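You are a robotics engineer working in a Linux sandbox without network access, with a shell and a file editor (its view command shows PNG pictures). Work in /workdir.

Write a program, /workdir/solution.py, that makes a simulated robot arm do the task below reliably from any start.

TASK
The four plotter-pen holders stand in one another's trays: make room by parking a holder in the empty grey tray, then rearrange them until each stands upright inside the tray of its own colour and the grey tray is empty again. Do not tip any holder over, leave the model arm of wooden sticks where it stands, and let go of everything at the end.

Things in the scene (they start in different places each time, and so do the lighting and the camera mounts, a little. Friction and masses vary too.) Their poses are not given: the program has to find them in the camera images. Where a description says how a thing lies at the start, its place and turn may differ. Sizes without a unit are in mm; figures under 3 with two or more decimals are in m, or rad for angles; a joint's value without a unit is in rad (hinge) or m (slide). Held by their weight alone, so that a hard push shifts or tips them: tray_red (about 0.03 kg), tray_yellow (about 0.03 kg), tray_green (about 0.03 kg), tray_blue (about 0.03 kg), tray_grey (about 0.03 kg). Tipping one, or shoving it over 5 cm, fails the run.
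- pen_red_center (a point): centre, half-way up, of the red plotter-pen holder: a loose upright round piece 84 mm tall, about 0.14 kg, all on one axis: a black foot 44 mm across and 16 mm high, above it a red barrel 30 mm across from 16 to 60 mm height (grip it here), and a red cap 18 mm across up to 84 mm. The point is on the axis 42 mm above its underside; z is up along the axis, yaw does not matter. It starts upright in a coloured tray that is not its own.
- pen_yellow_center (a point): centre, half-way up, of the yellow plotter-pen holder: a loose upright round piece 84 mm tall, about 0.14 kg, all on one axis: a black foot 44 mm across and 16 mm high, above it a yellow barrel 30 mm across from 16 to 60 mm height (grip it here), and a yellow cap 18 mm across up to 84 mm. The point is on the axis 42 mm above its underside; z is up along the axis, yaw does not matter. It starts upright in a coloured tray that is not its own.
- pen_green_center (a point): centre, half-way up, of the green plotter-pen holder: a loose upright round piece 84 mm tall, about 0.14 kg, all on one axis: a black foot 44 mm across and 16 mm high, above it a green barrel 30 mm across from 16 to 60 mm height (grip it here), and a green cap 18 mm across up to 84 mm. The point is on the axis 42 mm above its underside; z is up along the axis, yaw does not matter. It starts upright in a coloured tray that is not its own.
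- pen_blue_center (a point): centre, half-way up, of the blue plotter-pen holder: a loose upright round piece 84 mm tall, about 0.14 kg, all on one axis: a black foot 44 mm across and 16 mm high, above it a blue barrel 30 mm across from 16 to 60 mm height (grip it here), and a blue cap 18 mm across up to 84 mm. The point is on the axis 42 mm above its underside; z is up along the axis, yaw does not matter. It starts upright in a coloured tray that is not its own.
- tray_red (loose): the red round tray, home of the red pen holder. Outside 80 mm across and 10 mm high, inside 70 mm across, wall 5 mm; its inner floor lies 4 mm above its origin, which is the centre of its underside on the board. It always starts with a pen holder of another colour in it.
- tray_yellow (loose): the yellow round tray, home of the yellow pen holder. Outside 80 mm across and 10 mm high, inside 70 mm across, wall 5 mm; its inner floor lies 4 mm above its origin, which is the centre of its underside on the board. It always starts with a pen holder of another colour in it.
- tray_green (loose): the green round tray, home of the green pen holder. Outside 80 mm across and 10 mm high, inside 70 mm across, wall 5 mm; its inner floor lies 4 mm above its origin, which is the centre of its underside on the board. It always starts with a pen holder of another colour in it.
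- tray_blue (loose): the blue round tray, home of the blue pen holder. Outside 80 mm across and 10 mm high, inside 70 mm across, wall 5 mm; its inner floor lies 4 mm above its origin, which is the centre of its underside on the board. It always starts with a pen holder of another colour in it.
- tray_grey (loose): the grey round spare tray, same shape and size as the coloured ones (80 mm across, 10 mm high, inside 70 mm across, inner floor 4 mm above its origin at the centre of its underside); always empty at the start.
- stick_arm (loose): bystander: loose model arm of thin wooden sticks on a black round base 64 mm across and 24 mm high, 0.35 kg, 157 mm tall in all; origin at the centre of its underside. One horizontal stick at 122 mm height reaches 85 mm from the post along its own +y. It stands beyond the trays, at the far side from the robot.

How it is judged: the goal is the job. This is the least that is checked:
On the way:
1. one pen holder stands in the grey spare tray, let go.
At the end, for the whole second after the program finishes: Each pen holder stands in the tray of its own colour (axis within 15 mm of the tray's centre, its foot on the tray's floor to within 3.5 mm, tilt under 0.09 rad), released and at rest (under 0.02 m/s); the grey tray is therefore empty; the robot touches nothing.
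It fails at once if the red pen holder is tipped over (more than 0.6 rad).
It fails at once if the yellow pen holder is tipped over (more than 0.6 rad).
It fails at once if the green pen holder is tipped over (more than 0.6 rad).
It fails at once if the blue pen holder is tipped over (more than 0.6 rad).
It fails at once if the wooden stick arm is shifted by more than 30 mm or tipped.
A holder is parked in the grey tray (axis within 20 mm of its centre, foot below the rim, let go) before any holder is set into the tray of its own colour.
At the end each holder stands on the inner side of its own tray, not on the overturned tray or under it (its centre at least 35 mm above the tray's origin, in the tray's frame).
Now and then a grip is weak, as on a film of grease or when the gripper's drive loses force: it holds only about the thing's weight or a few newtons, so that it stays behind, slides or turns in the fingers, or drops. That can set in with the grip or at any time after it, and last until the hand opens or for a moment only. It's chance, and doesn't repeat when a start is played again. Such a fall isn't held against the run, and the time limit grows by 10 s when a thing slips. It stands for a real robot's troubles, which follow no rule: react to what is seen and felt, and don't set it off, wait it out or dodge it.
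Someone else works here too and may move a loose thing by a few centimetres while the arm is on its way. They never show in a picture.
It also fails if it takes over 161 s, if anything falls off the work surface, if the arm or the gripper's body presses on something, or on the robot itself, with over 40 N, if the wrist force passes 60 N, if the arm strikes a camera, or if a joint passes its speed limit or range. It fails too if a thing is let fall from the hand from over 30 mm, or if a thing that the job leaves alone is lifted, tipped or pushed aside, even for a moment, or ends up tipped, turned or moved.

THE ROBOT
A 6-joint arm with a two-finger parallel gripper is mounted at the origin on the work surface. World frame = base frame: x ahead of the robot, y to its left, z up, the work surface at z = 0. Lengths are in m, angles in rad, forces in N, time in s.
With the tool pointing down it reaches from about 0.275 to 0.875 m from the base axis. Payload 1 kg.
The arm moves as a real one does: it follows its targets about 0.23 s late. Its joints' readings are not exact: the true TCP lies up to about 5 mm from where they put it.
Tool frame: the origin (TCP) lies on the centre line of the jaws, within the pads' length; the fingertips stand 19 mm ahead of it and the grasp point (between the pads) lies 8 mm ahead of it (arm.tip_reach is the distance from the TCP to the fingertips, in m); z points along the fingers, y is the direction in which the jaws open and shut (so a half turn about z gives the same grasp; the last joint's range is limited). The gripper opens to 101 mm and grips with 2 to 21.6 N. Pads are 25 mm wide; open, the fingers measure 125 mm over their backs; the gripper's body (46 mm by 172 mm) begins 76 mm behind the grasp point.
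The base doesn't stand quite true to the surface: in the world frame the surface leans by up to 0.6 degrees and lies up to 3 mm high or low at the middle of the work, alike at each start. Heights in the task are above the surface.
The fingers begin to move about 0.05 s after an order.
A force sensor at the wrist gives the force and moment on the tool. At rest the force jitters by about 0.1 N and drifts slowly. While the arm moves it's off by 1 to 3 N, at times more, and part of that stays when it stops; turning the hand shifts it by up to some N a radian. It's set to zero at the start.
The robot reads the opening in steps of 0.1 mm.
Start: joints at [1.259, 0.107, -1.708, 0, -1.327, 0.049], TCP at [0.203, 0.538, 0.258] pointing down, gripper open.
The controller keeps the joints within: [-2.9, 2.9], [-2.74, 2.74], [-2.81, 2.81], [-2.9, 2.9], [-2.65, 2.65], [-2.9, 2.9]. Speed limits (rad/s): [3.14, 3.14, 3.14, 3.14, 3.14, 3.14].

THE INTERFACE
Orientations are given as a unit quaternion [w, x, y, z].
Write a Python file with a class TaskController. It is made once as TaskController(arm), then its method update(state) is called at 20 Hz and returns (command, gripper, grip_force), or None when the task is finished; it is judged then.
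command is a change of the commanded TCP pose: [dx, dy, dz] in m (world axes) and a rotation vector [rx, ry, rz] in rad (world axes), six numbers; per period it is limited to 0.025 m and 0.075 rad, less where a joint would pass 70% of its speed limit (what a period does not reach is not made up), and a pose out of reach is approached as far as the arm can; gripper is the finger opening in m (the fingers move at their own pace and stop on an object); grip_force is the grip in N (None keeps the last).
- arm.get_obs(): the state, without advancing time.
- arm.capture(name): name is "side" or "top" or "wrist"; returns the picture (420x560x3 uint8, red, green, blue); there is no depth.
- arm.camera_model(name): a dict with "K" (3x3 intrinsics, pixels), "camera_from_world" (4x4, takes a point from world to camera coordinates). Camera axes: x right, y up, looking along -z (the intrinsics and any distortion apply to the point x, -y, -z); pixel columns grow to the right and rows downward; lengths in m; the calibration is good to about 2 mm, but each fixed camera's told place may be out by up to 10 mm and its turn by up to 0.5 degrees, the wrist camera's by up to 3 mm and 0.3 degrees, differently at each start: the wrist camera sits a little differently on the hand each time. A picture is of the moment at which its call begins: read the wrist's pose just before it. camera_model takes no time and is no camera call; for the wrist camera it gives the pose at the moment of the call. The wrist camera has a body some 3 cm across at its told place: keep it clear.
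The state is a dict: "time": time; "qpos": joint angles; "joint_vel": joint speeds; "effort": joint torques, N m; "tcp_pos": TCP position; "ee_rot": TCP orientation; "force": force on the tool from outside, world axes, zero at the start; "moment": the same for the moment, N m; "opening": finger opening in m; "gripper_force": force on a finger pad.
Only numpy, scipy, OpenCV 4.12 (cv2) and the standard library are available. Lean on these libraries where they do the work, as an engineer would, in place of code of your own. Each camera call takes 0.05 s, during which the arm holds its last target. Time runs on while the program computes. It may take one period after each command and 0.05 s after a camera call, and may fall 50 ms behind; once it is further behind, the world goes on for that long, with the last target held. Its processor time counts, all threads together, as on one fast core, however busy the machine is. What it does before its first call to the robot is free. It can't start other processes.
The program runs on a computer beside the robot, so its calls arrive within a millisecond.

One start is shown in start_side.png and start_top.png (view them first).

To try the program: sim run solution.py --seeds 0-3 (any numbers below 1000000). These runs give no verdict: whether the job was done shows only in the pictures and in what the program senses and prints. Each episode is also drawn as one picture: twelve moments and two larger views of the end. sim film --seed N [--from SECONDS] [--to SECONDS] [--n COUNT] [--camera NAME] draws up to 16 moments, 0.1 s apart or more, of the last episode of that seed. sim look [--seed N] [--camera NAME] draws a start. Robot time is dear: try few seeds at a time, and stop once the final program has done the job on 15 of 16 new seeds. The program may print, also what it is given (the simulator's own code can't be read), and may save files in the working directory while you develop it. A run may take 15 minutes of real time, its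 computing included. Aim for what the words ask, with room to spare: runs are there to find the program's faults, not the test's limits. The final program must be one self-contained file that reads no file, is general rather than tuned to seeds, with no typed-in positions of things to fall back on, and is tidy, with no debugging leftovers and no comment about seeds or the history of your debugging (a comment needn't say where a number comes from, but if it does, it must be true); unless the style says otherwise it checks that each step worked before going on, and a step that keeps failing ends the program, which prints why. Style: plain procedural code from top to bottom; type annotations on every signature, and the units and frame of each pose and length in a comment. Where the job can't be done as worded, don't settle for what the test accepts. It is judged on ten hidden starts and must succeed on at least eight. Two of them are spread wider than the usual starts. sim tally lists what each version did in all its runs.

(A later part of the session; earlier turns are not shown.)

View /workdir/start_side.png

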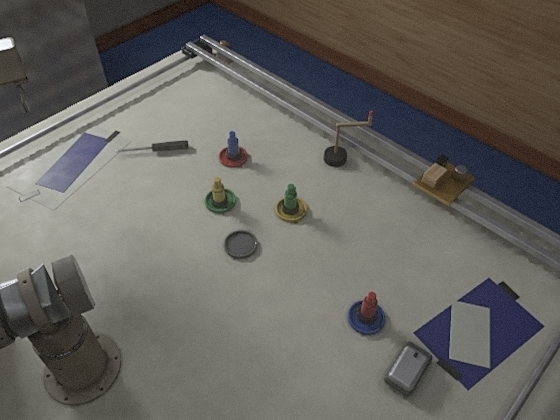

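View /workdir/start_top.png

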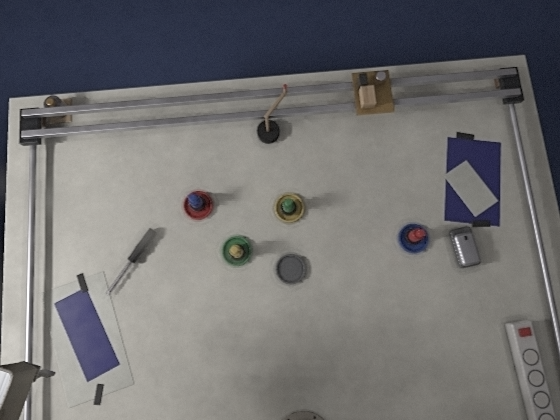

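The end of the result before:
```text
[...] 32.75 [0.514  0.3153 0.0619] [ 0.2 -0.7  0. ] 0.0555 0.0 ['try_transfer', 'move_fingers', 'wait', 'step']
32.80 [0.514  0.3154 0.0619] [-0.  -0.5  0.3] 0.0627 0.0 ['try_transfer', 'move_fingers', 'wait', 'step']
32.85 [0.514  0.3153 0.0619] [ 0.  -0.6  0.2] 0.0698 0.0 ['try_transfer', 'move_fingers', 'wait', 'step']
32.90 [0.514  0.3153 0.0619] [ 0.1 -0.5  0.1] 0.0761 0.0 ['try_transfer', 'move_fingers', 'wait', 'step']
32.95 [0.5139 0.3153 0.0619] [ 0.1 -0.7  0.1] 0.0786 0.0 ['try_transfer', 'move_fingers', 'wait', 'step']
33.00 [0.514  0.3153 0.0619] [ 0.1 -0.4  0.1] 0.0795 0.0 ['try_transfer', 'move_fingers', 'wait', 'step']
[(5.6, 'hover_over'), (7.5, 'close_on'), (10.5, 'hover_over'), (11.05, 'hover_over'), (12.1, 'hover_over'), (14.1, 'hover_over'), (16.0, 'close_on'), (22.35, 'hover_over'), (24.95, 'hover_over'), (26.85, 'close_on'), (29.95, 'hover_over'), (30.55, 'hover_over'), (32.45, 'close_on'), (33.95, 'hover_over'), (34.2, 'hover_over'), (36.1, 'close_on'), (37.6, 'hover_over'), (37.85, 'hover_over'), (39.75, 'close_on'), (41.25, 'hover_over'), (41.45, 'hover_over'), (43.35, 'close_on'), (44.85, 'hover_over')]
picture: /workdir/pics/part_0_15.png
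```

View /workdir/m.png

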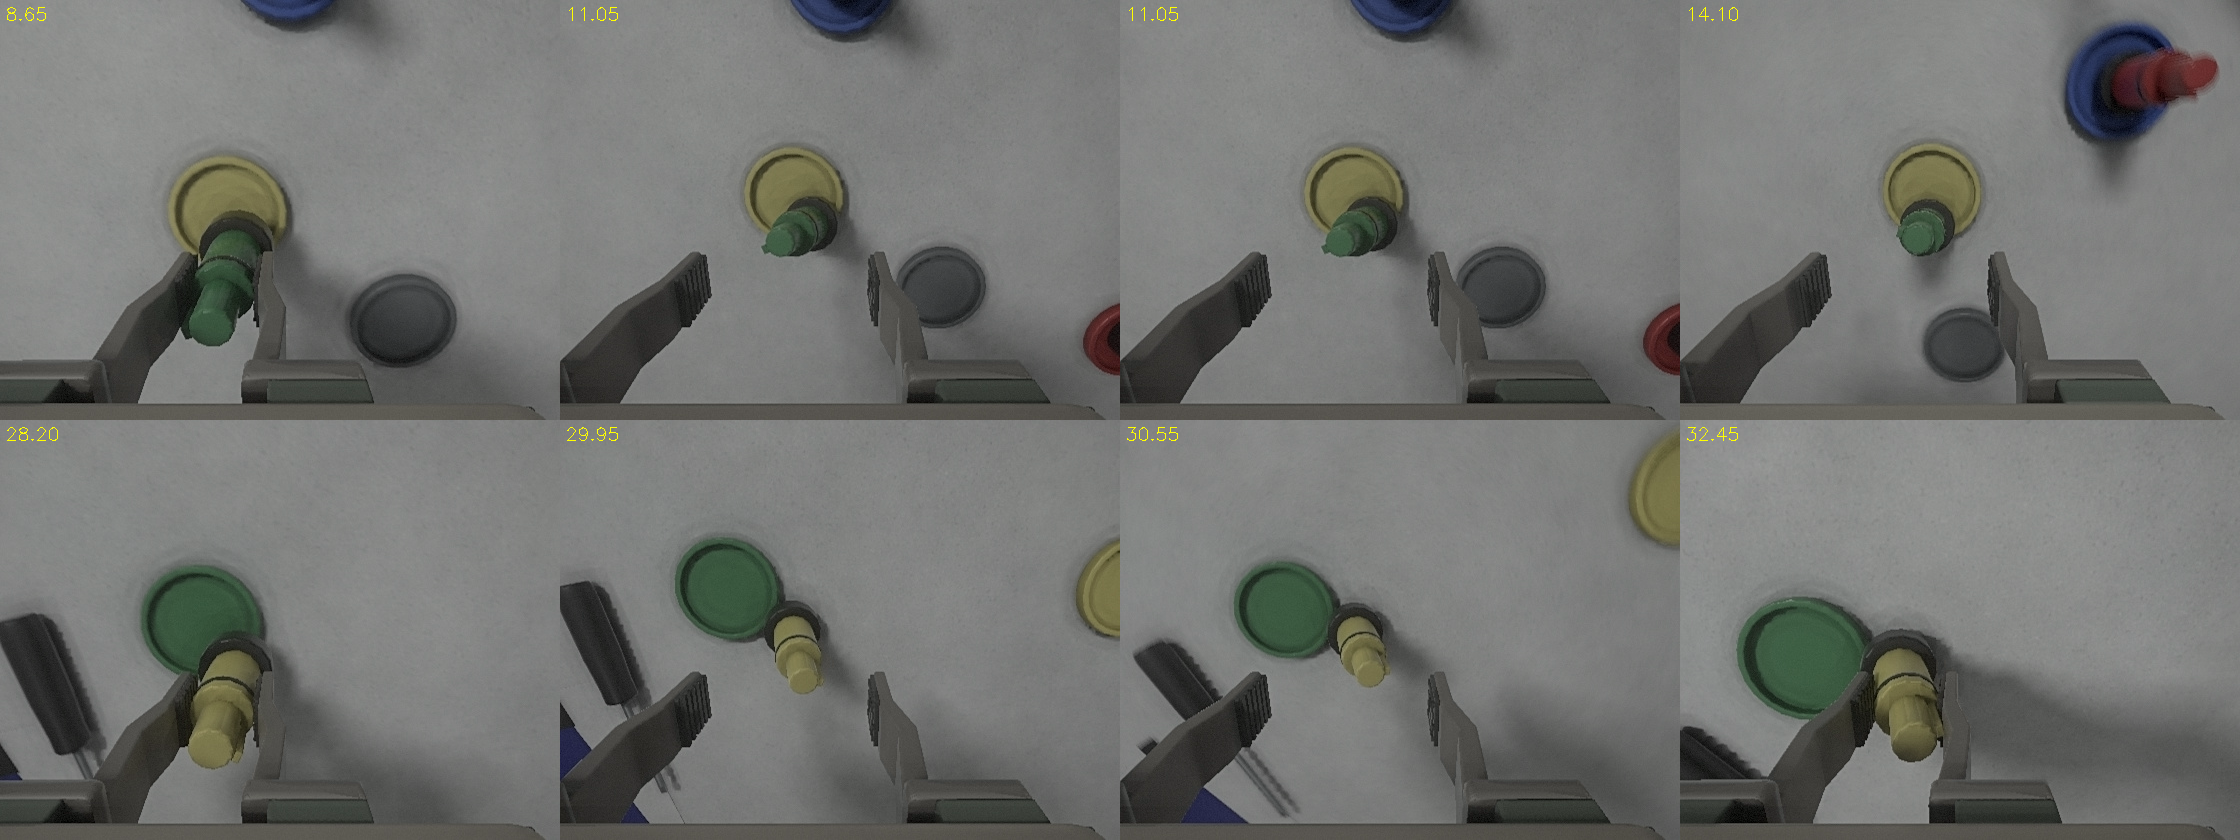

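```bash
cd /workdir; python3 - <<'E'
from ed import *
func('holds_barrel','''
def holds_barrel(robot: Robot) -> bool:
    """Whether the fingers stand as far apart as the barrel is wide, or a little more if it leans."""
    return bool(BARREL_WIDTH - 0.002 < sensed(robot, "opening") < BARREL_WIDTH + 0.009)
''')
func('close_on','''
def pick_up(robot: Robot, holder: Thing, yaw: float) -> Steps:
    """Grip and lift a holder; return the Grip, or None unless it is felt and seen between the pads."""
    leaned = holder.lean.any()
    yield from move_fingers(robot, SHUT)
    view = take_view(robot.arm, "wrist")
    if not (holds_barrel(robot) and inspect_holder(view, holder, 0.015)
            and gap(barrel_point(holder), view.tcp) < 0.011):
        return None
    grip = note_grip(view, holder, yaw)
    yield from glide(robot, np.r_[robot.pos[:2], CARRY_Z], VERTICAL_SPEED / 2)
    yield from settle(robot, 0.003)
    if leaned and holds_barrel(robot):  # once off the rim, the pads have set it straight
        view = take_view(robot.arm, "wrist")
        holder.pos = view.tcp + grip.offset
        inspect_holder(view, holder, 0.021)
        grip = note_grip(view, holder, yaw)
        holder.pos[2] = TRAY_FLOOR
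    return grip
''')
rep('''    """Lift the holder and take it over the tray, watching it and the scene; False if it slips."""
    yield from glide(robot, np.r_[robot.pos[:2], CARRY_Z], VERTICAL_SPEED / 2)
    yield from settle(robot, 0.005)
''','''    """Take the holder over the tray, watching it and the scene; False if it slips."""
''')
rep("yield from close_on(","yield from pick_up(")
rep('''            if np.linalg.norm(trail[-1] - goal) < tolerance:
''','''            if np.linalg.norm(trail[-1] - goal) < tolerance and turn_left(robot, goal_rot) < 0.02:
''')
rep('''        while len(trail) < 6 or (np.linalg.norm(trail[-1] - trail[-4]) > 0.0004 and len(trail) < 40):
            trail.append(sensed(robot, "tcp_pos"))
            if np.linalg.norm(trail[-1] - goal) < tolerance and turn_left(robot, goal_rot) < 0.02:
                return
''','''        while len(trail) < 6 or (np.linalg.norm(trail[-1] - trail[-4]) > 0.0004 and len(trail) < 40):
            turn = (sensed_rot(robot) * goal_rot.inv()).magnitude()
            trail.append(np.r_[sensed(robot, "tcp_pos") - goal, 0.1 * turn])
            if np.linalg.norm(trail[-1]) < tolerance:
                return
''')
rep('''        robot.pos = sensed(robot, "tcp_pos")
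        robot.rot = Rotation.from_quat(sensed(robot, "ee_rot"), scalar_first=True)
''','''        robot.pos, robot.rot = sensed(robot, "tcp_pos"), sensed_rot(robot)
''')
rep('''    """Wait until the TCP is within tolerance (m) of its goal, correcting it if it rests elsewhere."""''',
'''    """Wait until the TCP is within tolerance (m) of its goal, correcting it if it rests elsewhere.

    A turn still to be made counts as its arc at 0.1 m.
    """''')
rep('''def pointing_down(''','''def sensed_rot(robot: Robot) -> Rotation:
    """The present orientation of the TCP (world)."""
    return Rotation.from_quat(sensed(robot, "ee_rot"), scalar_first=True)


def pointing_down(''')
rep("best_score += 0.05","best_score += 0.08  # upright unless a lean fits clearly better")
rep("(0.14, 0.28)","(0.14, 0.22, 0.32)")
save()
from an import *
for n,cases in ((6661,((11.05,'green',(530,41)),(14.1,'green',(533,40)),(29.95,'yellow',(521,328)),(22.35,'green',(466,-73)),(5.6,'green',(552,56)))),(7610,((14.82,'yellow',(541,-63)),(44.48,'yellow',(518,-349)),(77.3,'green',(683,196)),(65,'red',(575,106)),(27.18,'blue',(657,-17))))):
  L=load(n)
  for t,c,p in cases:
    w=off.view(min(L['views'],key=lambda v:abs(v[1]['time']-t))); r=[]
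    for sl in (0,.14,.22,.32):
        r.append(max(S.locate(w,S.Thing('',S.holder_parts(c),np.r_[p,4]/1000,sl*np.array([np.cos(a),np.sin(a)])),S.level_shifts(.021,.021,.003))[1] for a in np.arange(12)*np.pi/6))
    print(t,np.round(r,2))
E
sed -i "s/'close_on'/'pick_up'/" rp.py; python3 mkdev.py inj.py; sim run dev.py --seeds 15
```

```text
11.05 [0.48 0.61 0.8  0.67]
14.1 [0.65 0.73 0.84 0.79]
29.95 [0.52 0.73 0.77 0.71]
22.35 [0.84 0.77 0.7  0.54]
5.6 [0.78 0.69 0.64 0.52]
14.82 [0.78 0.66 0.6  0.54]
44.48 [0.75 0.68 0.63 0.6 ]
77.3 [0.75 0.68 0.61 0.5 ]
65 [0.76 0.7  0.67 0.53]
27.18 [0.78 0.72 0.62 0.56]
seed 15: ran (117.6 s, 1.15 s of it while the program computed)
  peaks (forces smoothed over 0.04 s; joint_speed as a share of its limit): {'wrist_N': 5.03, 'joint_speed': 0.46}
  printed:
    INJECT 8.7167
      11.2 s  green holder to the grey tray: it slipped
      23.3 s  green holder stands in the grey tray, 2.5 mm off centre
    INJECT 29.2833
      31.1 s  yellow holder to the yellow tray: it slipped
      42.0 s  yellow holder stands in the yellow tray, 6.1 mm off centre
    INJECT 47.0
      49.0 s  green holder to the green tray: it slipped
      61.3 s  green holder stands in the green tray, 1.8 mm off centre
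      68.2 s  blue holder to the grey tray: it slipped
    INJECT 72.6667
      74.4 s  blue holder to the grey tray: it slipped
      82.0 s  blue holder stands in the grey tray, 2.5 mm off centre
    INJECT 87.6667
      89.9 s  red holder to the red tray: it slipped
     101.7 s  red holder stands in the red tray, 0.2 mm off centre
     113.4 s  blue holder stands in the blue tray, 1.8 mm off centre
     116.2 s  done: every holder is seen upright in its own tray
    log 6661
seed 15 drawn, picture: /workdir/pics/film_5_15.png
1 run
```

```bash
cd /workdir; python3 -c "
from an import *
L=load(6661); ticks(L,64.2,66.2)
T=[(round(v[1]['time'],2),v[4]) for v in L['views'] if 63.5<v[1]['time']<69 or 33<v[1]['time']<35.5];print(T)
pk=[v for v in L['views'] if v[4]=='pick_up' and 63<v[1]['time']<69]; t0=pk[0][1]['time']
ts=[v[1]['time'] for v in L['views'] if v[1]['time']>=t0][:5]
sheet(L,ts+[t for t,n in T if n=='pick_up' and t<40]+[42])"; python3 rp.py 6661 >o.txt; python3 -c "pass"; grep -A8 'GRIP blue' o.txt | head -12 | cut -c1-100;  grep 'GRIP' o.txt
```

View /workdir/m.png

```text
64.22 [ 0.4167 -0.2573  0.1354] [ 0.3 -0.2 -0.7] 0.0800 0.0 ['try_transfer', 'hover_over', 'settle', 'wait', 'step']
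64.27 [ 0.4172 -0.2578  0.1341] [ 0.1 -0.7  0.3] 0.0800 0.0 ['try_transfer', 'hover_over', 'settle', 'wait', 'step']
64.32 [ 0.4174 -0.2581  0.1332] [ 0.1 -0.3  0.3] 0.0800 0.0 ['try_transfer', 'hover_over', 'settle', 'wait', 'step']
64.37 [ 0.4174 -0.2583  0.1324] [ 0.2 -0.3  0.7] 0.0800 0.0 ['try_transfer', 'reach_down', 'glide', 'step']
64.47 [ 0.4172 -0.2584  0.1313] [ 0.1 -0.1  0.1] 0.0800 0.0 ['try_transfer', 'reach_down', 'step']
64.52 [ 0.4171 -0.2587  0.1311] [ 0.3 -0.   0.1] 0.0800 0.0 ['try_transfer', 'reach_down', 'step']
64.62 [ 0.4168 -0.2607  0.1296] [ 0.8 -1.1  0.2] 0.0800 0.0 ['try_transfer', 'reach_down', 'step']
64.67 [ 0.4164 -0.261   0.1279] [ 0.3 -0.4  0.6] 0.0800 0.0 ['try_transfer', 'reach_down', 'step']
64.72 [ 0.4162 -0.2615  0.1255] [-0.6 -1.1  0.5] 0.0800 0.0 ['try_transfer', 'reach_down', 'step']
64.82 [ 0.4156 -0.2618  0.1184] [ 1.1 -1.2  0.1] 0.0800 0.0 ['try_transfer', 'reach_down', 'step']
64.87 [ 0.415  -0.2617  0.1148] [ 0.5  0.4 -0.2] 0.0800 0.0 ['try_transfer', 'reach_down', 'step']
64.92 [ 0.4152 -0.2619  0.1114] [ 0.1 -0.1  0. ] 0.0800 0.0 ['try_transfer', 'reach_down', 'step']
65.02 [ 0.4154 -0.2621  0.1038] [ 1.3 -1.4  0. ] 0.0800 0.0 ['try_transfer', 'reach_down', 'step']
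65.07 [ 0.415  -0.2619  0.0999] [-0.1 -0.5  0.1] 0.0800 0.0 ['try_transfer', 'reach_down', 'step']
65.12 [ 0.4152 -0.262   0.0962] [-0.1  0.2  0.2] 0.0800 0.0 ['try_transfer', 'reach_down', 'step']
65.22 [ 0.4155 -0.2622  0.0884] [ 0.6 -0.6  0.6] 0.0800 0.0 ['try_transfer', 'reach_down', 'step']
65.27 [ 0.4151 -0.262   0.0845] [ 0.2 -0.8  0.5] 0.0800 0.0 ['try_transfer', 'reach_down', 'step']
65.32 [ 0.4152 -0.2621  0.0808] [ 0.3 -0.3  0.3] 0.0800 0.0 ['try_transfer', 'reach_down', 'step']
65.42 [ 0.4156 -0.2623  0.0728] [ 0.8 -0.2 -1.1] 0.0800 0.0 ['try_transfer', 'reach_down', 'step']
65.47 [ 0.4149 -0.2619  0.0691] [-0.3 -0.7 -0.1] 0.0800 0.0 ['try_transfer', 'reach_down', 'step']
65.52 [ 0.4145 -0.2617  0.0665] [-0.7 -0.4 -0.8] 0.0800 0.0 ['try_transfer', 'reach_down', 'settle', 'wait', 'step']
65.62 [ 0.4151 -0.2621  0.0643] [ 0.1 -0.8  0.2] 0.0800 0.0 ['try_transfer', 'reach_down', 'settle', 'wait', 'step']
65.67 [ 0.4155 -0.2623  0.0639] [ 0.5 -0.5  0.1] 0.0800 0.0 ['try_transfer', 'reach_down', 'settle', 'wait', 'step']
65.72 [ 0.4156 -0.2623  0.0635] [ 0.6 -0.8  0.3] 0.0800 0.0 ['try_transfer', 'reach_down', 'settle', 'wait', 'step']
65.77 [ 0.4154 -0.2622  0.0631] [ 0.6 -0.4  0.2] 0.0800 0.0 ['try_transfer', 'pick_up', 'move_fingers', 'wait', 'step']
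65.82 [ 0.4154 -0.2622  0.0628] [ 0.5 -0.3  0.3] 0.0800 0.0 ['try_transfer', 'pick_up', 'move_fingers', 'wait', 'step']
65.87 [ 0.4154 -0.2622  0.0626] [ 0.1 -0.5  0. ] 0.0770 0.0 ['try_transfer', 'pick_up', 'move_fingers', 'wait', 'step']
65.92 [ 0.4154 -0.2622  0.0625] [ 0.1 -0.3  0. ] 0.0711 0.0 ['try_transfer', 'pick_up', 'move_fingers', 'wait', 'step']
65.97 [ 0.4154 -0.2622  0.0624] [ 0.2 -0.4  0. ] 0.0645 0.0 ['try_transfer', 'pick_up', 'move_fingers', 'wait', 'step']
66.02 [ 0.4154 -0.2622  0.0624] [ 0.2 -0.3  0.1] 0.0575 0.0 ['try_transfer', 'pick_up', 'move_fingers', 'wait', 'step']
66.07 [ 0.4153 -0.2622  0.0623] [ 0.2 -0.5  0.1] 0.0505 0.0 ['try_transfer', 'pick_up', 'move_fingers', 'wait', 'step']
66.12 [ 0.4153 -0.2622  0.0622] [ 0.3 -0.2  0.2] 0.0433 0.0 ['try_transfer', 'pick_up', 'move_fingers', 'wait', 'step']
66.17 [ 0.4153 -0.2621  0.0621] [ 0.2 -0.4  0.1] 0.0362 0.0 ['try_transfer', 'pick_up', 'move_fingers', 'wait', 'step']
[(33.08, 'reach_down'), (33.83, 'pick_up'), (34.5, 'pick_up'), (34.55, 'carry'), (34.75, 'carry'), (34.95, 'carry'), (35.15, 'carry'), (35.35, 'carry'), (64.37, 'hover_over'), (64.52, 'reach_down'), (64.72, 'reach_down'), (64.92, 'reach_down'), (65.12, 'reach_down'), (65.32, 'reach_down'), (65.52, 'reach_down'), (66.27, 'pick_up'), (68.17, 'hover_over'), (68.27, 'hover_over'), (68.42, 'reach_down'), (68.62, 'reach_down'), (68.82, 'reach_down')]
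GRIP blue holder [-0.0005  0.0017 -0.0582] [0. 0.] [0.8419]
68.17 hover_over [ 415. -261.  127.] [0. 0.] bluH(414,-260)0.81 redT(411,-260)0.83 greyT(468,-77)0.7
68.27 hover_over [ 415. -260.  128.] [0. 0.] bluH(415,-260)0.82 redT(412,-260)0.84 greyT(468,-76)0.7
   down 0.839354779441087
   down 0.8363937260348174
   down 0.8057757792665584
   down 0.7815363668139883
   down 0.7779067131495917
   down 0.7716406678076149
GRIP blue holder [-0.0003  0.002  -0.0582] [0. 0.] [0.8127]
70.77 carry [ 415. -259.   82.] 0.98 (30, 30) redT(411,-260)0.95
70.97 carry [ 414. -259.   84.] 0.97 (30, 30) redT(411,-260)0.94
GRIP green holder [-0.0008  0.0021 -0.0582] [0. 0.] [0.8139]
GRIP green holder [-0.0117 -0.004  -0.0581] [0.1905 0.11  ] [0.7825]
GRIP green holder [-0.0186 -0.0055 -0.0785] [0.07   0.1212] [0.6841]
GRIP yellow holder [-0.0013  0.0012 -0.0582] [0. 0.] [0.8019]
GRIP yellow holder [ 0.0057  0.0114 -0.0581] [-0.11   -0.1905] [0.6737]
GRIP yellow holder [-0.0031  0.02   -0.0787] [ 0.16   -0.2771] [0.7104]
GRIP green holder [-0.      0.0021 -0.0582] [0. 0.] [0.7801]
GRIP green holder [-0.0028 -0.0119 -0.0581] [0.   0.32] [0.6691]
GRIP green holder [-0.0078  0.0021 -0.0784] [-0.1905  0.11  ] [0.7378]
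GRIP blue holder [-0.0005  0.0017 -0.0582] [0. 0.] [0.8419]
GRIP blue holder [-0.0003  0.002  -0.0582] [0. 0.] [0.8127]
GRIP blue holder [-0.001   0.0003 -0.0582] [0. 0.] [0.7253]
GRIP red holder [-0.0009  0.0017 -0.0581] [0. 0.] [0.8963]
GRIP red holder [-0.0027  0.0001 -0.0582] [0. 0.] [0.7063]
GRIP blue holder [-0.001   0.0012 -0.0582] [0. 0.] [0.8419]
```

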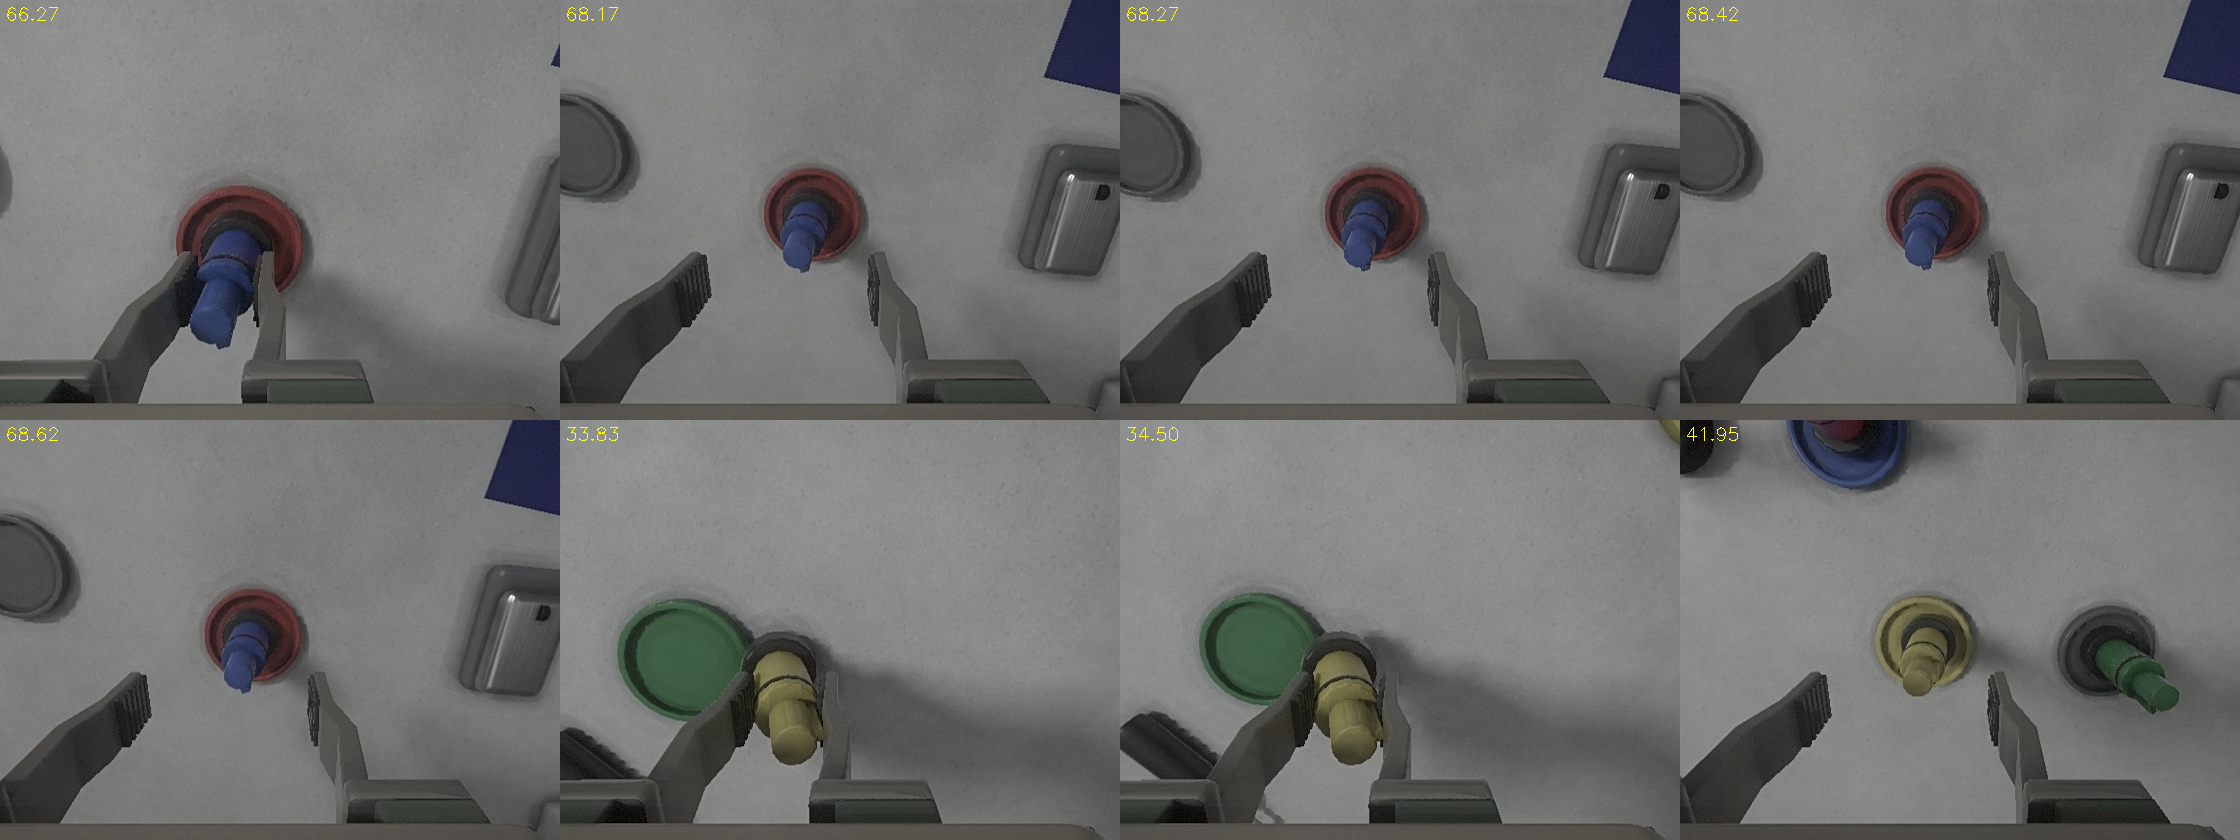

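```bash
cd /workdir; python3 -c "
from an import *
L=load(6661); ticks(L,66.2,67.2)"
python3 - <<'E'
from ed import *
func('pick_up','''
def pick_up(robot: Robot, holder: Thing, yaw: float) -> Steps:
    """Grip and lift a holder; return the Grip, or None unless it is felt and seen between the pads."""
    yield from move_fingers(robot, SHUT)
    view = take_view(robot.arm, "wrist")
    if not (holds_barrel(robot) and inspect_holder(view, holder, 0.015)
            and gap(barrel_point(holder), view.tcp) < 0.011):
        return None
    grip = note_grip(view, holder, yaw)
    yield from glide(robot, np.r_[robot.pos[:2], CARRY_Z], VERTICAL_SPEED / 2)
    yield from settle(robot, 0.003)
    return grip
''')
rep("room at both ends and rights a leaning holder.","room at both ends of the move.")
rep("+ abs(holder.lean @ [np.cos(yaw), np.sin(yaw)]) + 0.02","+ 0.02")
save()
E
sed -i 's/_D=\[0.022,0.045,0.036,0.12,0.055\]/_D=[0.030,0.05,0.015,0.10,0.04]/; s/_st\[.hold.\]=3;/_st["hold"]=[3,3,1,1,3][_st["n"]-1];/; s/max(c\[1\],0.0315)/max(c[1],0.0300)/' inj.py; python3 mkdev.py inj.py; sim run dev.py --seeds 20
```

```text
66.22 [ 0.4155 -0.2625  0.0622] [ 0.6 -1.  -1.2] 0.0296 15.7 ['try_transfer', 'pick_up', 'move_fingers', 'wait', 'step']
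66.27 [ 0.4155 -0.2622  0.0622] [ 0.4 -0.7  0.1] 0.0296 15.0 ['try_transfer', 'pick_up', 'glide', 'step']
66.37 [ 0.4154 -0.2622  0.0621] [ 0.6 -0.3  0.3] 0.0296 15.0 ['try_transfer', 'pick_up', 'glide', 'step']
66.42 [ 0.4153 -0.2623  0.0622] [ 0.6 -0.4 -0.6] 0.0296 11.2 ['try_transfer', 'pick_up', 'glide', 'step']
66.47 [ 0.4147 -0.262   0.0624] [ 0.3 -1.  -1.3] 0.0298 4.2 ['try_transfer', 'pick_up', 'glide', 'step']
66.52 [ 0.4137 -0.2615  0.0637] [-0.9 -0.7 -1.1] 0.0299 3.7 ['try_transfer', 'pick_up', 'glide', 'step']
66.57 [ 0.4134 -0.2613  0.0659] [ 0.1 -1.3 -0.8] 0.0298 3.7 ['try_transfer', 'pick_up', 'glide', 'step']
66.62 [ 0.4135 -0.2613  0.0689] [ 0.6 -2.  -0.8] 0.0298 3.7 ['try_transfer', 'pick_up', 'settle', 'wait', 'step']
66.67 [ 0.4139 -0.2613  0.0724] [-0.3 -1.4 -0.3] 0.0296 3.7 ['try_transfer', 'pick_up', 'settle', 'wait', 'step']
66.72 [ 0.4143 -0.2615  0.076 ] [-1.1 -0.2 -0.9] 0.0295 3.7 ['try_transfer', 'pick_up', 'settle', 'wait', 'step']
66.77 [ 0.415  -0.262   0.0791] [-0.2 -1.  -0.2] 0.0270 0.0 ['try_transfer', 'pick_up', 'settle', 'wait', 'step']
66.82 [ 0.4155 -0.2625  0.0814] [ 0.1 -0.3 -0. ] 0.0250 0.0 ['try_transfer', 'pick_up', 'settle', 'wait', 'step']
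66.87 [ 0.4157 -0.2624  0.0828] [ 0.6 -0.8 -0. ] 0.0243 0.0 ['try_transfer', 'set_aside', 'halt', 'step']
66.92 [ 0.4154 -0.2622  0.0834] [ 0.5 -0.7  0.3] 0.0241 0.0 ['try_transfer', 'set_aside', 'move_fingers', 'wait', 'step']
66.97 [ 0.4152 -0.2622  0.0836] [ 0.2 -0.4  0.2] 0.0272 0.0 ['try_transfer', 'set_aside', 'move_fingers', 'wait', 'step']
67.02 [ 0.4154 -0.2622  0.0835] [ 0.2 -0.4  0.3] 0.0329 0.0 ['try_transfer', 'set_aside', 'move_fingers', 'wait', 'step']
67.07 [ 0.4153 -0.2622  0.0836] [-0.1 -0.3  0.1] 0.0396 0.0 ['try_transfer', 'set_aside', 'move_fingers', 'wait', 'step']
67.12 [ 0.4155 -0.2624  0.0836] [ 0.3 -0.7  0.1] 0.0466 0.0 ['try_transfer', 'set_aside', 'move_fingers', 'wait', 'step']
67.17 [ 0.4156 -0.2624  0.0834] [ 0.2 -0.6 -0. ] 0.0537 0.0 ['try_transfer', 'set_aside', 'move_fingers', 'wait', 'step']
seed 20: ran (89.47 s, 1.42 s of it while the program computed)
  peaks (forces smoothed over 0.04 s; joint_speed as a share of its limit): {'wrist_N': 5.16, 'joint_speed': 0.31}; upsets: ['tray_grey was moved 26 mm at 2.1 s']
  printed:
    INJECT 9.3917
      11.0 s  red holder to the grey tray: it slipped
      19.2 s  red holder stands in the grey tray, 5.7 mm off centre
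    INJECT 24.3083
      26.0 s  blue holder to the blue tray: it slipped
      33.7 s  blue holder stands in the blue tray, 4.0 mm off centre
    INJECT 38.3083
      44.3 s  red holder stands in the red tray, 1.2 mm off centre
    INJECT 50.1083
      55.0 s  green holder stands in the grey tray, 2.0 mm off centre
    INJECT 60.1083
      61.8 s  yellow holder to the yellow tray: it slipped
      73.0 s  yellow holder stands in the yellow tray, 4.4 mm off centre
      83.9 s  green holder stands in the green tray, 1.3 mm off centre
      88.1 s  done: every holder is seen upright in its own tray
    log 8250
seed 20 drawn, picture: /workdir/pics/film_6_20.png
1 run
```

```bash
cd /workdir; python3 - <<'E'
from ed import *
func('carry','''
def grip_is_firm(robot: Robot, grip: Grip) -> bool:
    """Whether the pads still press on the barrel and the holder was last seen where it was gripped."""
    return holds_barrel(robot) and sensed(robot, "gripper_force") > GRIP_FORCE / 2 and grip.shift <= SLID


def carry(robot: Robot, scene: Scene, grip: Grip, tray: Thing) -> Steps:
    """Take the holder over the tray, watching it and the scene; returns what went wrong, or None."""
    others = [thing for thing in all_things(scene) if thing is not grip.holder]
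    route, planned_for, looks_at_goal = [], np.inf, 0
    for tick in range(round(30.0 / PERIOD)):
        if tick % 3 == 0 and grip_is_firm(robot, grip):
            view = take_view(robot.arm, "wrist")
            grip.holder.pos[:2] = (view.tcp + grip.offset)[:2]
            grip.shift = measure_shift(view, grip)
        if not grip_is_firm(robot, grip):
            return "the grip gave way"
        if tick % 3 == 0:
            view.clear[grip.around > 0] = 0.0
            tray_seen = tray.name in update_scene(view, scene, skip=grip.holder)
            if not route:
                looks_at_goal += 1
                if tray_seen and gap(grip.holder.pos, tray.pos) < 0.003:
                    return None
                if looks_at_goal == 6 and not tray_seen:  # it can only have gone behind the fingers
                    tray.pos = tray.pos - robot.rot.apply([0.025, 0.0, 0.0])
                if looks_at_goal > 20:
                    break
            places = np.array([thing.pos for thing in others])
            if np.linalg.norm(places - planned_for, axis=1).max() > 2 * MOVED:
                route, planned_for = list(plan_route(scene, grip, robot.pos + grip.offset, tray)), places
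        place = route.pop(0) if route else tray.pos[:2]
        yield from step(robot, np.r_[place - grip.offset[:2], CARRY_Z])
    return "the tray was not seen under the holder"
''')
rep('''    trouble = None
    if not (yield from reach_down''','''    if not (yield from reach_down''')
rep('''    elif not (yield from carry(robot, scene, grip, tray)):
        trouble = "it slipped"
''','''    elif trouble := (yield from carry(robot, scene, grip, tray)):
''')
rep('''    sample = picture[::6, ::6].reshape(-1, 3).astype(np.float32)
    board = sample[np.ptp(sample, axis=1) < 0.2 * sample.max(axis=1)]
''','''    colours = picture[::6, ::6].reshape(-1, 3).astype(np.float32)
    board = colours[np.ptp(colours, axis=1) < 0.2 * colours.max(axis=1)]
''')
save()
E
cat > inj.py <<'E'

# test-only fault injection: stale map entries, a fake small slide, a weak drive
_st={'n':0,'k':0}
def carry(robot,scene,grip,tray,_f=carry):
    _st['n']+=1; _st['k']=0
    return (yield from _f(robot,scene,grip,tray))
def update_scene(view,scene,skip=None,_f=update_scene):
    if skip is not None and _st['n'] in (1,4,6) and 'tray' in _st and not _st.get(('d',_st['n'])):
        t=_st['tray']
        if _st['k']==1: t.pos=t.pos+[0.035,0.01,0]; _st['fake']=t.pos.copy(); print('STALE',t.name)
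        s=_f(view,scene,skip)
        if gap(skip.pos,_st['fake'])<0.01: _st[('d',_st['n'])]=1
        t.pos=_st['fake'].copy(); s.pop(t.name,None); return s
    return _f(view,scene,skip)
def try_transfer(robot,scene,holder,tray,_f=try_transfer):
    _st['tray']=tray; holder.pos=holder.pos+[0.03*np.cos(2*_st['n']),0.03*np.sin(2*_st['n']),0]
    return (yield from _f(robot,scene,holder,tray))
def measure_shift(view,grip,_f=measure_shift):
    _st['k']+=1
    return max(_f(view,grip),8.0) if _st['n']==2 and _st['k']>=4 else _f(view,grip)
_T2=TaskController
class TaskController(_T2):
    def update(self,state):
        c=_T2.update(self,state); names=_LOG['ticks'][-1][2]
        if c is not None and _st['n']==5 and _st['k']>=4 and ('carry' in names or 'set_aside' in names): return c[0],c[1],2.0
        return c
E
python3 mkdev.py inj.py; sim run dev.py --seeds 13
```

```text
seed 13: ran (93.16 s, 0.86 s of it while the program computed)
  peaks (forces smoothed over 0.04 s; joint_speed as a share of its limit): {'wrist_N': 6.31, 'joint_speed': 0.27}; upsets: ['tray_grey was moved 32 mm at 4.6 s']
  printed:
    STALE grey tray
      16.8 s  yellow holder stands in the grey tray, 0.1 mm off centre
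      26.9 s  green holder to the green tray: the grip gave way
      37.5 s  green holder stands in the green tray, 2.1 mm off centre
    STALE red tray
      53.7 s  red holder stands in the red tray, 0.8 mm off centre
      64.1 s  blue holder to the blue tray: the grip gave way
    STALE blue tray
      77.0 s  blue holder stands in the blue tray, 0.7 mm off centre
      90.6 s  yellow holder stands in the yellow tray, 1.6 mm off centre
      91.8 s  done: every holder is seen upright in its own tray
    log 8251
seed 13 drawn, picture: /workdir/pics/film_7_13.png
1 run
```

```bash
cd /workdir; awk 'length>110{print FILENAME": "FNR": "length}' solution.py; python3 -m pyflakes solution.py 2>&1 | head; sed -n '1,175p' solution.py; sed -n '/^# -* the job/,$p' solution.py
```

View /workdir/pics/film_7_13.png

```text
"""Sort four plotter-pen holders into the trays of their own colour, by way of the grey tray.

The top camera gives a first map; the wrist camera refines it and keeps it up to date.
Holders are carried low, on a route around everything else, so that one that slips lands
upright on the board and can be picked up again.

Units are m, rad, N and s. Positions are in the world (robot base) frame unless a comment
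says otherwise. The position of a thing is the centre of its underside.
"""
from dataclasses import dataclass, field
from typing import Any, Generator, Optional

import cv2
import numpy as np
from scipy.ndimage import distance_transform_edt, gaussian_filter1d
from scipy.optimize import linear_sum_assignment
from scipy.sparse import csr_matrix
from scipy.sparse.csgraph import dijkstra
from scipy.spatial.transform import Rotation

Command = tuple[np.ndarray, float, float]  # pose change (m, rad; world axes), opening (m), grip (N)
Steps = Generator[Command, None, Any]  # a piece of the job: yields one command per period
Part = tuple[float, float, float, str]  # upright cylinder: radius, bottom, top (m, own frame), tint

COLOURS = ("red", "yellow", "green", "blue")
HUES = {"red": -3.0, "yellow": 54.0, "green": 127.0, "blue": 226.0, "wood": 28.0}  # degrees

# The things (m).
TRAY_RADIUS = 0.040
TRAY_FLOOR = 0.004  # above the board
FOOT_RADIUS = 0.022
BARREL_WIDTH = 0.030
STAND_RADIUS = 0.032  # base of the stick arm
STICK_HEIGHT = 0.122  # above the board
STICK_LENGTH = 0.085

# The hand (m; half sizes along tool x and y).
BODY_HALF = (0.023, 0.086)
FINGERS_HALF = (0.0125, 0.052)  # when opened to OPEN
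OPEN = 0.080
SHUT = 0.024  # narrower than the barrel, wider than the cap: a lost holder is felt, not pinched
GRIP_FORCE = 15.0  # N

# TCP heights (m, world z).
SURVEY_Z = 0.250
TRAVEL_Z = 0.190  # fingertips above the stick arm
HOVER_Z = 0.130  # fingertips above the holders
GRASP_Z = 0.062  # pads on the upper half of the barrel
CARRY_Z = 0.085  # foot above the trays' rims
LOWEST_Z = 0.048  # fingertips still above the foot

# Motion.
PERIOD = 0.05  # s
TRAVEL_SPEED = 0.35  # m/s
VERTICAL_SPEED = 0.16  # m/s
CARRY_SPEED = 0.11  # m/s
TOUCH_SPEED = 0.018  # m/s
TURN_SPEED = 1.1  # rad/s
REACH = (0.29, 0.85)  # m from the base axis
TOUCH_FORCE = 3.0  # N, a holder meets the floor
BUMP_FORCE = 15.0  # N, the hand meets something it should not

# Judgement.
SEEN = 0.45  # outline match (0 to 1) that counts as a sighting
SEEN_WELL = 0.58  # enough to believe that a thing has been moved
SEARCH = 0.060  # m, how far from its last known place a thing is looked for
MOVED = 0.008  # m, a change of place that calls for a new plan
SLID = 5.0  # pixels, a shift in the fingers that calls for a new grip
SLID_FAR = 14.0  # pixels, a shift after which the foot may catch on a rim
CENTRED = 0.009  # m, holder axis to tray centre
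TRIES = 5

# The map on which routes are planned (m, world x and y).
CELL = 0.01
MAP_X = np.arange(0.10, 0.90, CELL)
MAP_Y = np.arange(-0.62, 0.62, CELL)
MAP_XY = np.stack(np.meshgrid(MAP_X, MAP_Y, indexing="ij"), axis=-1)


class Failure(Exception):
    """A step keeps failing: the program ends and prints why."""


@dataclass
class View:
    """One picture and the camera that took it."""

    projection: np.ndarray  # 3x4, world point (m) to homogeneous pixel
    eye: np.ndarray  # camera position (m, world)
    tcp: np.ndarray  # TCP position at that moment (m, world)
    rgb: np.ndarray  # white-balanced, the board at about 0.5
    blur: float  # pixels
    clear: np.ndarray  # 1 where the scene shows, 0 where the hand or its load hides it
    edges: dict[str, np.ndarray] = field(default_factory=dict)  # by tint, filled on demand


@dataclass
class Thing:
    """A holder, a tray or the base of the stick arm, as last seen."""

    name: str
    parts: list[Part]
    pos: np.ndarray  # m, world
    lean: np.ndarray = field(default_factory=lambda: np.zeros(2))  # world x, y per unit of height


@dataclass
class Scene:
    """What is known about the board."""

    holders: dict[str, Thing]
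    trays: dict[str, Thing]
    stand: Thing
    stick: np.ndarray  # from the post to the end of the stick (m, world x and y)
    clutter: np.ndarray  # for each map cell, the distance to other things on the board (m)


@dataclass
class Robot:
    """The arm and what it was last told."""

    arm: Any
    pos: np.ndarray  # commanded TCP position (m, world)
    rot: Rotation  # commanded TCP orientation (world)
    opening: float = OPEN  # m


@dataclass
class Grip:
    """A holder in the hand."""

    holder: Thing
    offset: np.ndarray  # from the TCP to the holder when it was gripped (m, world axes)
    yaw: float  # of the hand (rad, world)
    picture: np.ndarray  # brightness in the wrist camera when it was gripped
    inside: np.ndarray  # mask of the barrel and cap in that picture
    around: np.ndarray  # mask of all that the holder hides
    shift: float = 0.0  # how far it has since slid or turned in that picture (pixels)


# ---------------------------------------------------------------- seeing


def hand_shapes(opening: float) -> list[np.ndarray]:
    """Corners (m, tool frame) of the parts of the hand that the wrist camera sees."""
    profile = ((0.0, 0.020), (0.007, 0.020), (0.0, -0.050), (0.022, -0.050))
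    finger = np.array([(x, opening / 2 + y, z) for x in (-0.012, 0.012) for y, z in profile])
    body = np.array([(x, y, -0.056) for x in (-0.030, 0.015) for y in (-0.1, 0.1)])
    return [finger, finger * [1.0, -1.0, 1.0], body]


def fill_hull(mask: np.ndarray, pixels: np.ndarray, value: int) -> None:
    """Paint the convex hull of some pixels into a mask."""
    cv2.fillConvexPoly(mask, cv2.convexHull(pixels.round().astype(np.int32)), value)


def take_view(arm: Any, camera: str) -> View:
    """Take a picture and balance its colours on the grey board, which fills most of it."""
    model = arm.camera_model(camera)
    state = arm.get_obs()
    picture = arm.capture(camera)
    camera_from_world = np.array(model["camera_from_world"])
    projection = np.array(model["K"]) @ np.diag([1.0, -1.0, -1.0]) @ camera_from_world[:3]
    colours = picture[::6, ::6].reshape(-1, 3).astype(np.float32)
    board = colours[np.ptp(colours, axis=1) < 0.2 * colours.max(axis=1)]
    gain = np.diag(0.5 / np.median(board, axis=0))
    rgb = cv2.transform(picture.astype(np.float32), gain)
    view = View(projection, np.linalg.inv(camera_from_world)[:3, 3], np.array(state["tcp_pos"]), rgb,
                1.5 if camera == "wrist" else 0.8, np.ones(rgb.shape[:2], np.float32))
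    if camera == "wrist":
        rot = Rotation.from_quat(state["ee_rot"], scalar_first=True)
        for points in hand_shapes(state["opening"]):
            fill_hull(view.clear, project(view, view.tcp + rot.apply(points)), 0)
    return view

# ---------------------------------------------------------------- the job


def report(robot: Robot, message: str) -> None:
    """Print a line of progress."""
    print(f"{float(sensed(robot, 'time')):6.1f} s  {message}")


def survey(robot: Robot, scene: Scene) -> Steps:
    """Look at every holder and tray with the wrist camera."""
    pending = [*scene.holders.values(), *scene.trays.values()]
    while pending:
        nearest = min(pending, key=lambda thing: gap(thing.pos, robot.pos))
        group = [thing.pos[:2] for thing in pending if gap(thing.pos, nearest.pos) < 0.3]
        for place in (np.mean(group, axis=0), nearest.pos[:2]):
            yield from travel(robot, place, SURVEY_Z, 0.0)
            yield from settle(robot, 0.004)
            scores = update_scene(take_view(robot.arm, "wrist"), scene)
            pending = [thing for thing in pending if scores.get(thing.name, 0.0) < SEEN_WELL]
            if all(thing is not nearest for thing in pending):
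                break
        else:
            if nearest.name.endswith("holder"):
                yield from hover_over(robot, scene, nearest, 0.0)
            elif nearest.name not in scores:
                raise Failure(f"the {nearest.name} is not to be seen")
            pending = [thing for thing in pending if thing is not nearest]


def barrel_point(holder: Thing) -> np.ndarray:
    """Where the holder's axis passes between the pads (m, world x and y)."""
    return holder.pos[:2] + 0.050 * holder.lean


def hover_over(robot: Robot, scene: Scene, holder: Thing, yaw: float) -> Steps:
    """Bring the open hand above a holder, following it if it is not where it was."""
    for _ in range(TRIES):
        yield from travel(robot, barrel_point(holder), HOVER_Z, yaw)
        yield from settle(robot, 0.003)
        view = take_view(robot.arm, "wrist")
        scores = update_scene(view, scene)
        if not inspect_holder(view, holder, 0.018 if holder.name in scores else SEARCH):
            yield from travel(robot, robot.pos, SURVEY_Z, yaw)
            yield from settle(robot, 0.004)
            if not inspect_holder(take_view(robot.arm, "wrist"), holder, 2 * SEARCH):
                raise Failure(f"the {holder.name} is not to be seen standing")
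        elif gap(barrel_point(holder), robot.pos) < 2 * MOVED:
            return
    raise Failure(f"the {holder.name} does not stay in one place")


def reach_down(robot: Robot, holder: Thing) -> Steps:
    """Lower the open fingers around the barrel; False if the holder moves or something is in the way."""
    place = barrel_point(holder)
    yield from glide(robot, np.r_[place, HOVER_Z], VERTICAL_SPEED)
    rest_force = sensed(robot, "force")
    heights = np.r_[np.linspace(HOVER_Z, GRASP_Z, 14)[1:], [GRASP_Z] * 3]
    for tick, height in enumerate(heights):
        yield from step(robot, np.r_[place, height])
        moved = False
        if tick % 3 == 0:
            found, score = locate(take_view(robot.arm, "wrist"), holder, level_shifts(0.045, 0.045, 0.003))
            moved = score < 0.75 * SEEN or gap(found.pos, holder.pos) > MOVED
        if moved or np.linalg.norm(sensed(robot, "force") - rest_force) > BUMP_FORCE:
            yield from halt(robot)
            return False
    yield from settle(robot)
    return True


def holds_barrel(robot: Robot) -> bool:
    """Whether the fingers stand as far apart as the barrel is wide, or a little more if it leans."""
    return bool(BARREL_WIDTH - 0.002 < sensed(robot, "opening") < BARREL_WIDTH + 0.009)


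def pick_up(robot: Robot, holder: Thing, yaw: float) -> Steps:
    """Grip and lift a holder; return the Grip, or None unless it is felt and seen between the pads."""
    yield from move_fingers(robot, SHUT)
    view = take_view(robot.arm, "wrist")
    if not (holds_barrel(robot) and inspect_holder(view, holder, 0.015)
            and gap(barrel_point(holder), view.tcp) < 0.011):
        return None
    grip = note_grip(view, holder, yaw)
    yield from glide(robot, np.r_[robot.pos[:2], CARRY_Z], VERTICAL_SPEED / 2)
    yield from settle(robot, 0.003)
    return grip


def grip_is_firm(robot: Robot, grip: Grip) -> bool:
    """Whether the pads still press on the barrel and the holder was last seen where it was gripped."""
    return holds_barrel(robot) and sensed(robot, "gripper_force") > GRIP_FORCE / 2 and grip.shift <= SLID


def carry(robot: Robot, scene: Scene, grip: Grip, tray: Thing) -> Steps:
    """Take the holder over the tray, watching it and the scene; returns what went wrong, or None."""
    others = [thing for thing in all_things(scene) if thing is not grip.holder]
    route, planned_for, looks_at_goal = [], np.inf, 0
    for tick in range(round(30.0 / PERIOD)):
        if tick % 3 == 0 and grip_is_firm(robot, grip):
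            view = take_view(robot.arm, "wrist")
            grip.holder.pos[:2] = (view.tcp + grip.offset)[:2]
            grip.shift = measure_shift(view, grip)
        if not grip_is_firm(robot, grip):
            return "the grip gave way"
        if tick % 3 == 0:
            view.clear[grip.around > 0] = 0.0
            tray_seen = tray.name in update_scene(view, scene, skip=grip.holder)
            if not route:
                looks_at_goal += 1
                if tray_seen and gap(grip.holder.pos, tray.pos) < 0.003:
                    return None
                if looks_at_goal == 6 and not tray_seen:  # it can only have gone behind the fingers
                    tray.pos = tray.pos - robot.rot.apply([0.025, 0.0, 0.0])
                if looks_at_goal > 20:
                    break
            places = np.array([thing.pos for thing in others])
            if np.linalg.norm(places - planned_for, axis=1).max() > 2 * MOVED:
                route, planned_for = list(plan_route(scene, grip, robot.pos + grip.offset, tray)), places
        place = route.pop(0) if route else tray.pos[:2]
        yield from step(robot, np.r_[place - grip.offset[:2], CARRY_Z])
    return "the tray was not seen under the holder"


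def set_down(robot: Robot) -> Steps:
    """Lower the holder until it is felt to stand, or can only be standing, and open the hand."""
    yield from wait(robot, 0.2)
    rest_force = sensed(robot, "force")[2]
    while holds_barrel(robot) and robot.pos[2] > LOWEST_Z:
        yield from step(robot, robot.pos - [0.0, 0.0, TOUCH_SPEED * PERIOD])
        if sensed(robot, "force")[2] - rest_force > TOUCH_FORCE:
            yield from step(robot, np.r_[robot.pos[:2], sensed(robot, "tcp_pos")[2]])
            yield from wait(robot, 0.25)
            if sensed(robot, "force")[2] - rest_force > TOUCH_FORCE / 3:
                break
    yield from move_fingers(robot, OPEN)


def set_aside(robot: Robot, scene: Scene, grip: Grip) -> Steps:
    """Stop and give up a bad grip: clear of the rims if the holder still hangs high, else on the spot."""
    place = resting_place(scene, sensed(robot, "tcp_pos") + grip.offset) - grip.offset[:2]
    if holds_barrel(robot):
        yield from halt(robot)
    while holds_barrel(robot) and grip.shift < SLID_FAR and gap(robot.pos, place) > 0.001:
        share = min(1.0, CARRY_SPEED * PERIOD / gap(robot.pos, place))
        yield from step(robot, robot.pos + share * np.r_[place - robot.pos[:2], 0.0])
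        grip.shift = measure_shift(take_view(robot.arm, "wrist"), grip)
    if holds_barrel(robot):
        if grip.shift >= SLID_FAR:
            yield from halt(robot)
        yield from set_down(robot)
    else:
        robot.opening = OPEN
        yield from halt(robot)
        yield from move_fingers(robot, OPEN)
    grip.holder.pos[:2] = (sensed(robot, "tcp_pos") + grip.offset)[:2]


def try_transfer(robot: Robot, scene: Scene, holder: Thing, tray: Thing) -> Steps:
    """One try at standing a holder in a tray; returns what went wrong, or None."""
    yaw = choose_yaw(scene, holder, tray)
    yield from hover_over(robot, scene, holder, yaw)
    if stands_in(holder, tray):
        return None
    better_yaw = choose_yaw(scene, holder, tray)
    if abs(better_yaw - yaw) > 0.3:
        yaw = better_yaw
        yield from hover_over(robot, scene, holder, yaw)

    if not (yield from reach_down(robot, holder)):
        trouble = "it moved, or something was in the way"
    elif (grip := (yield from pick_up(robot, holder, yaw))) is None:
        trouble = "the barrel was not between the pads"
        yield from move_fingers(robot, OPEN)
    elif trouble := (yield from carry(robot, scene, grip, tray)):
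        yield from set_aside(robot, scene, grip)
    else:
        yield from set_down(robot)

    yield from rise(robot, HOVER_Z)
    yield from hover_over(robot, scene, holder, yaw)
    return None if stands_in(holder, tray) else trouble or "it does not stand upright in the middle"


def transfer(robot: Robot, scene: Scene, holder: Thing, tray: Thing) -> Steps:
    """Stand a holder in a tray, trying again when that goes wrong."""
    for _ in range(TRIES):
        trouble = yield from try_transfer(robot, scene, holder, tray)
        if trouble is None:
            report(robot, f"{holder.name} stands in the {tray.name}, "
                          f"{1000 * gap(holder.pos, tray.pos):.1f} mm off centre")
            return
        report(robot, f"{holder.name} to the {tray.name}: {trouble}")
    raise Failure(f"the {holder.name} could not be stood in the {tray.name}")


def sort_holders(robot: Robot) -> Steps:
    """The whole job: map, park, rearrange, and check the result."""
    scene = map_scene(take_view(robot.arm, "top"))
    yield from survey(robot, scene)
    parked = False
    for _ in range(3 * len(COLOURS)):
        if next_move(scene, parked) is None:
            yield from survey(robot, scene)
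        move = next_move(scene, parked)
        if move is None:
            report(robot, "done: every holder is seen upright in its own tray")
            return
        yield from transfer(robot, scene, *move)
        parked = True
    raise Failure("the holders do not stay in their trays")


def run(arm: Any) -> Steps:
    """Do the job, or say why it cannot be done."""
    state = arm.get_obs()
    robot = Robot(arm, np.array(state["tcp_pos"]), Rotation.from_quat(state["ee_rot"], scalar_first=True))
    try:
        yield from sort_holders(robot)
    except Failure as failure:
        report(robot, f"giving up: {failure}")


class TaskController:
    """Hands the job's commands to the robot, one per period."""

    def __init__(self, arm: Any) -> None:
        self.steps = run(arm)

    def update(self, state: dict[str, Any]) -> Optional[Command]:
        return next(self.steps, None)
```

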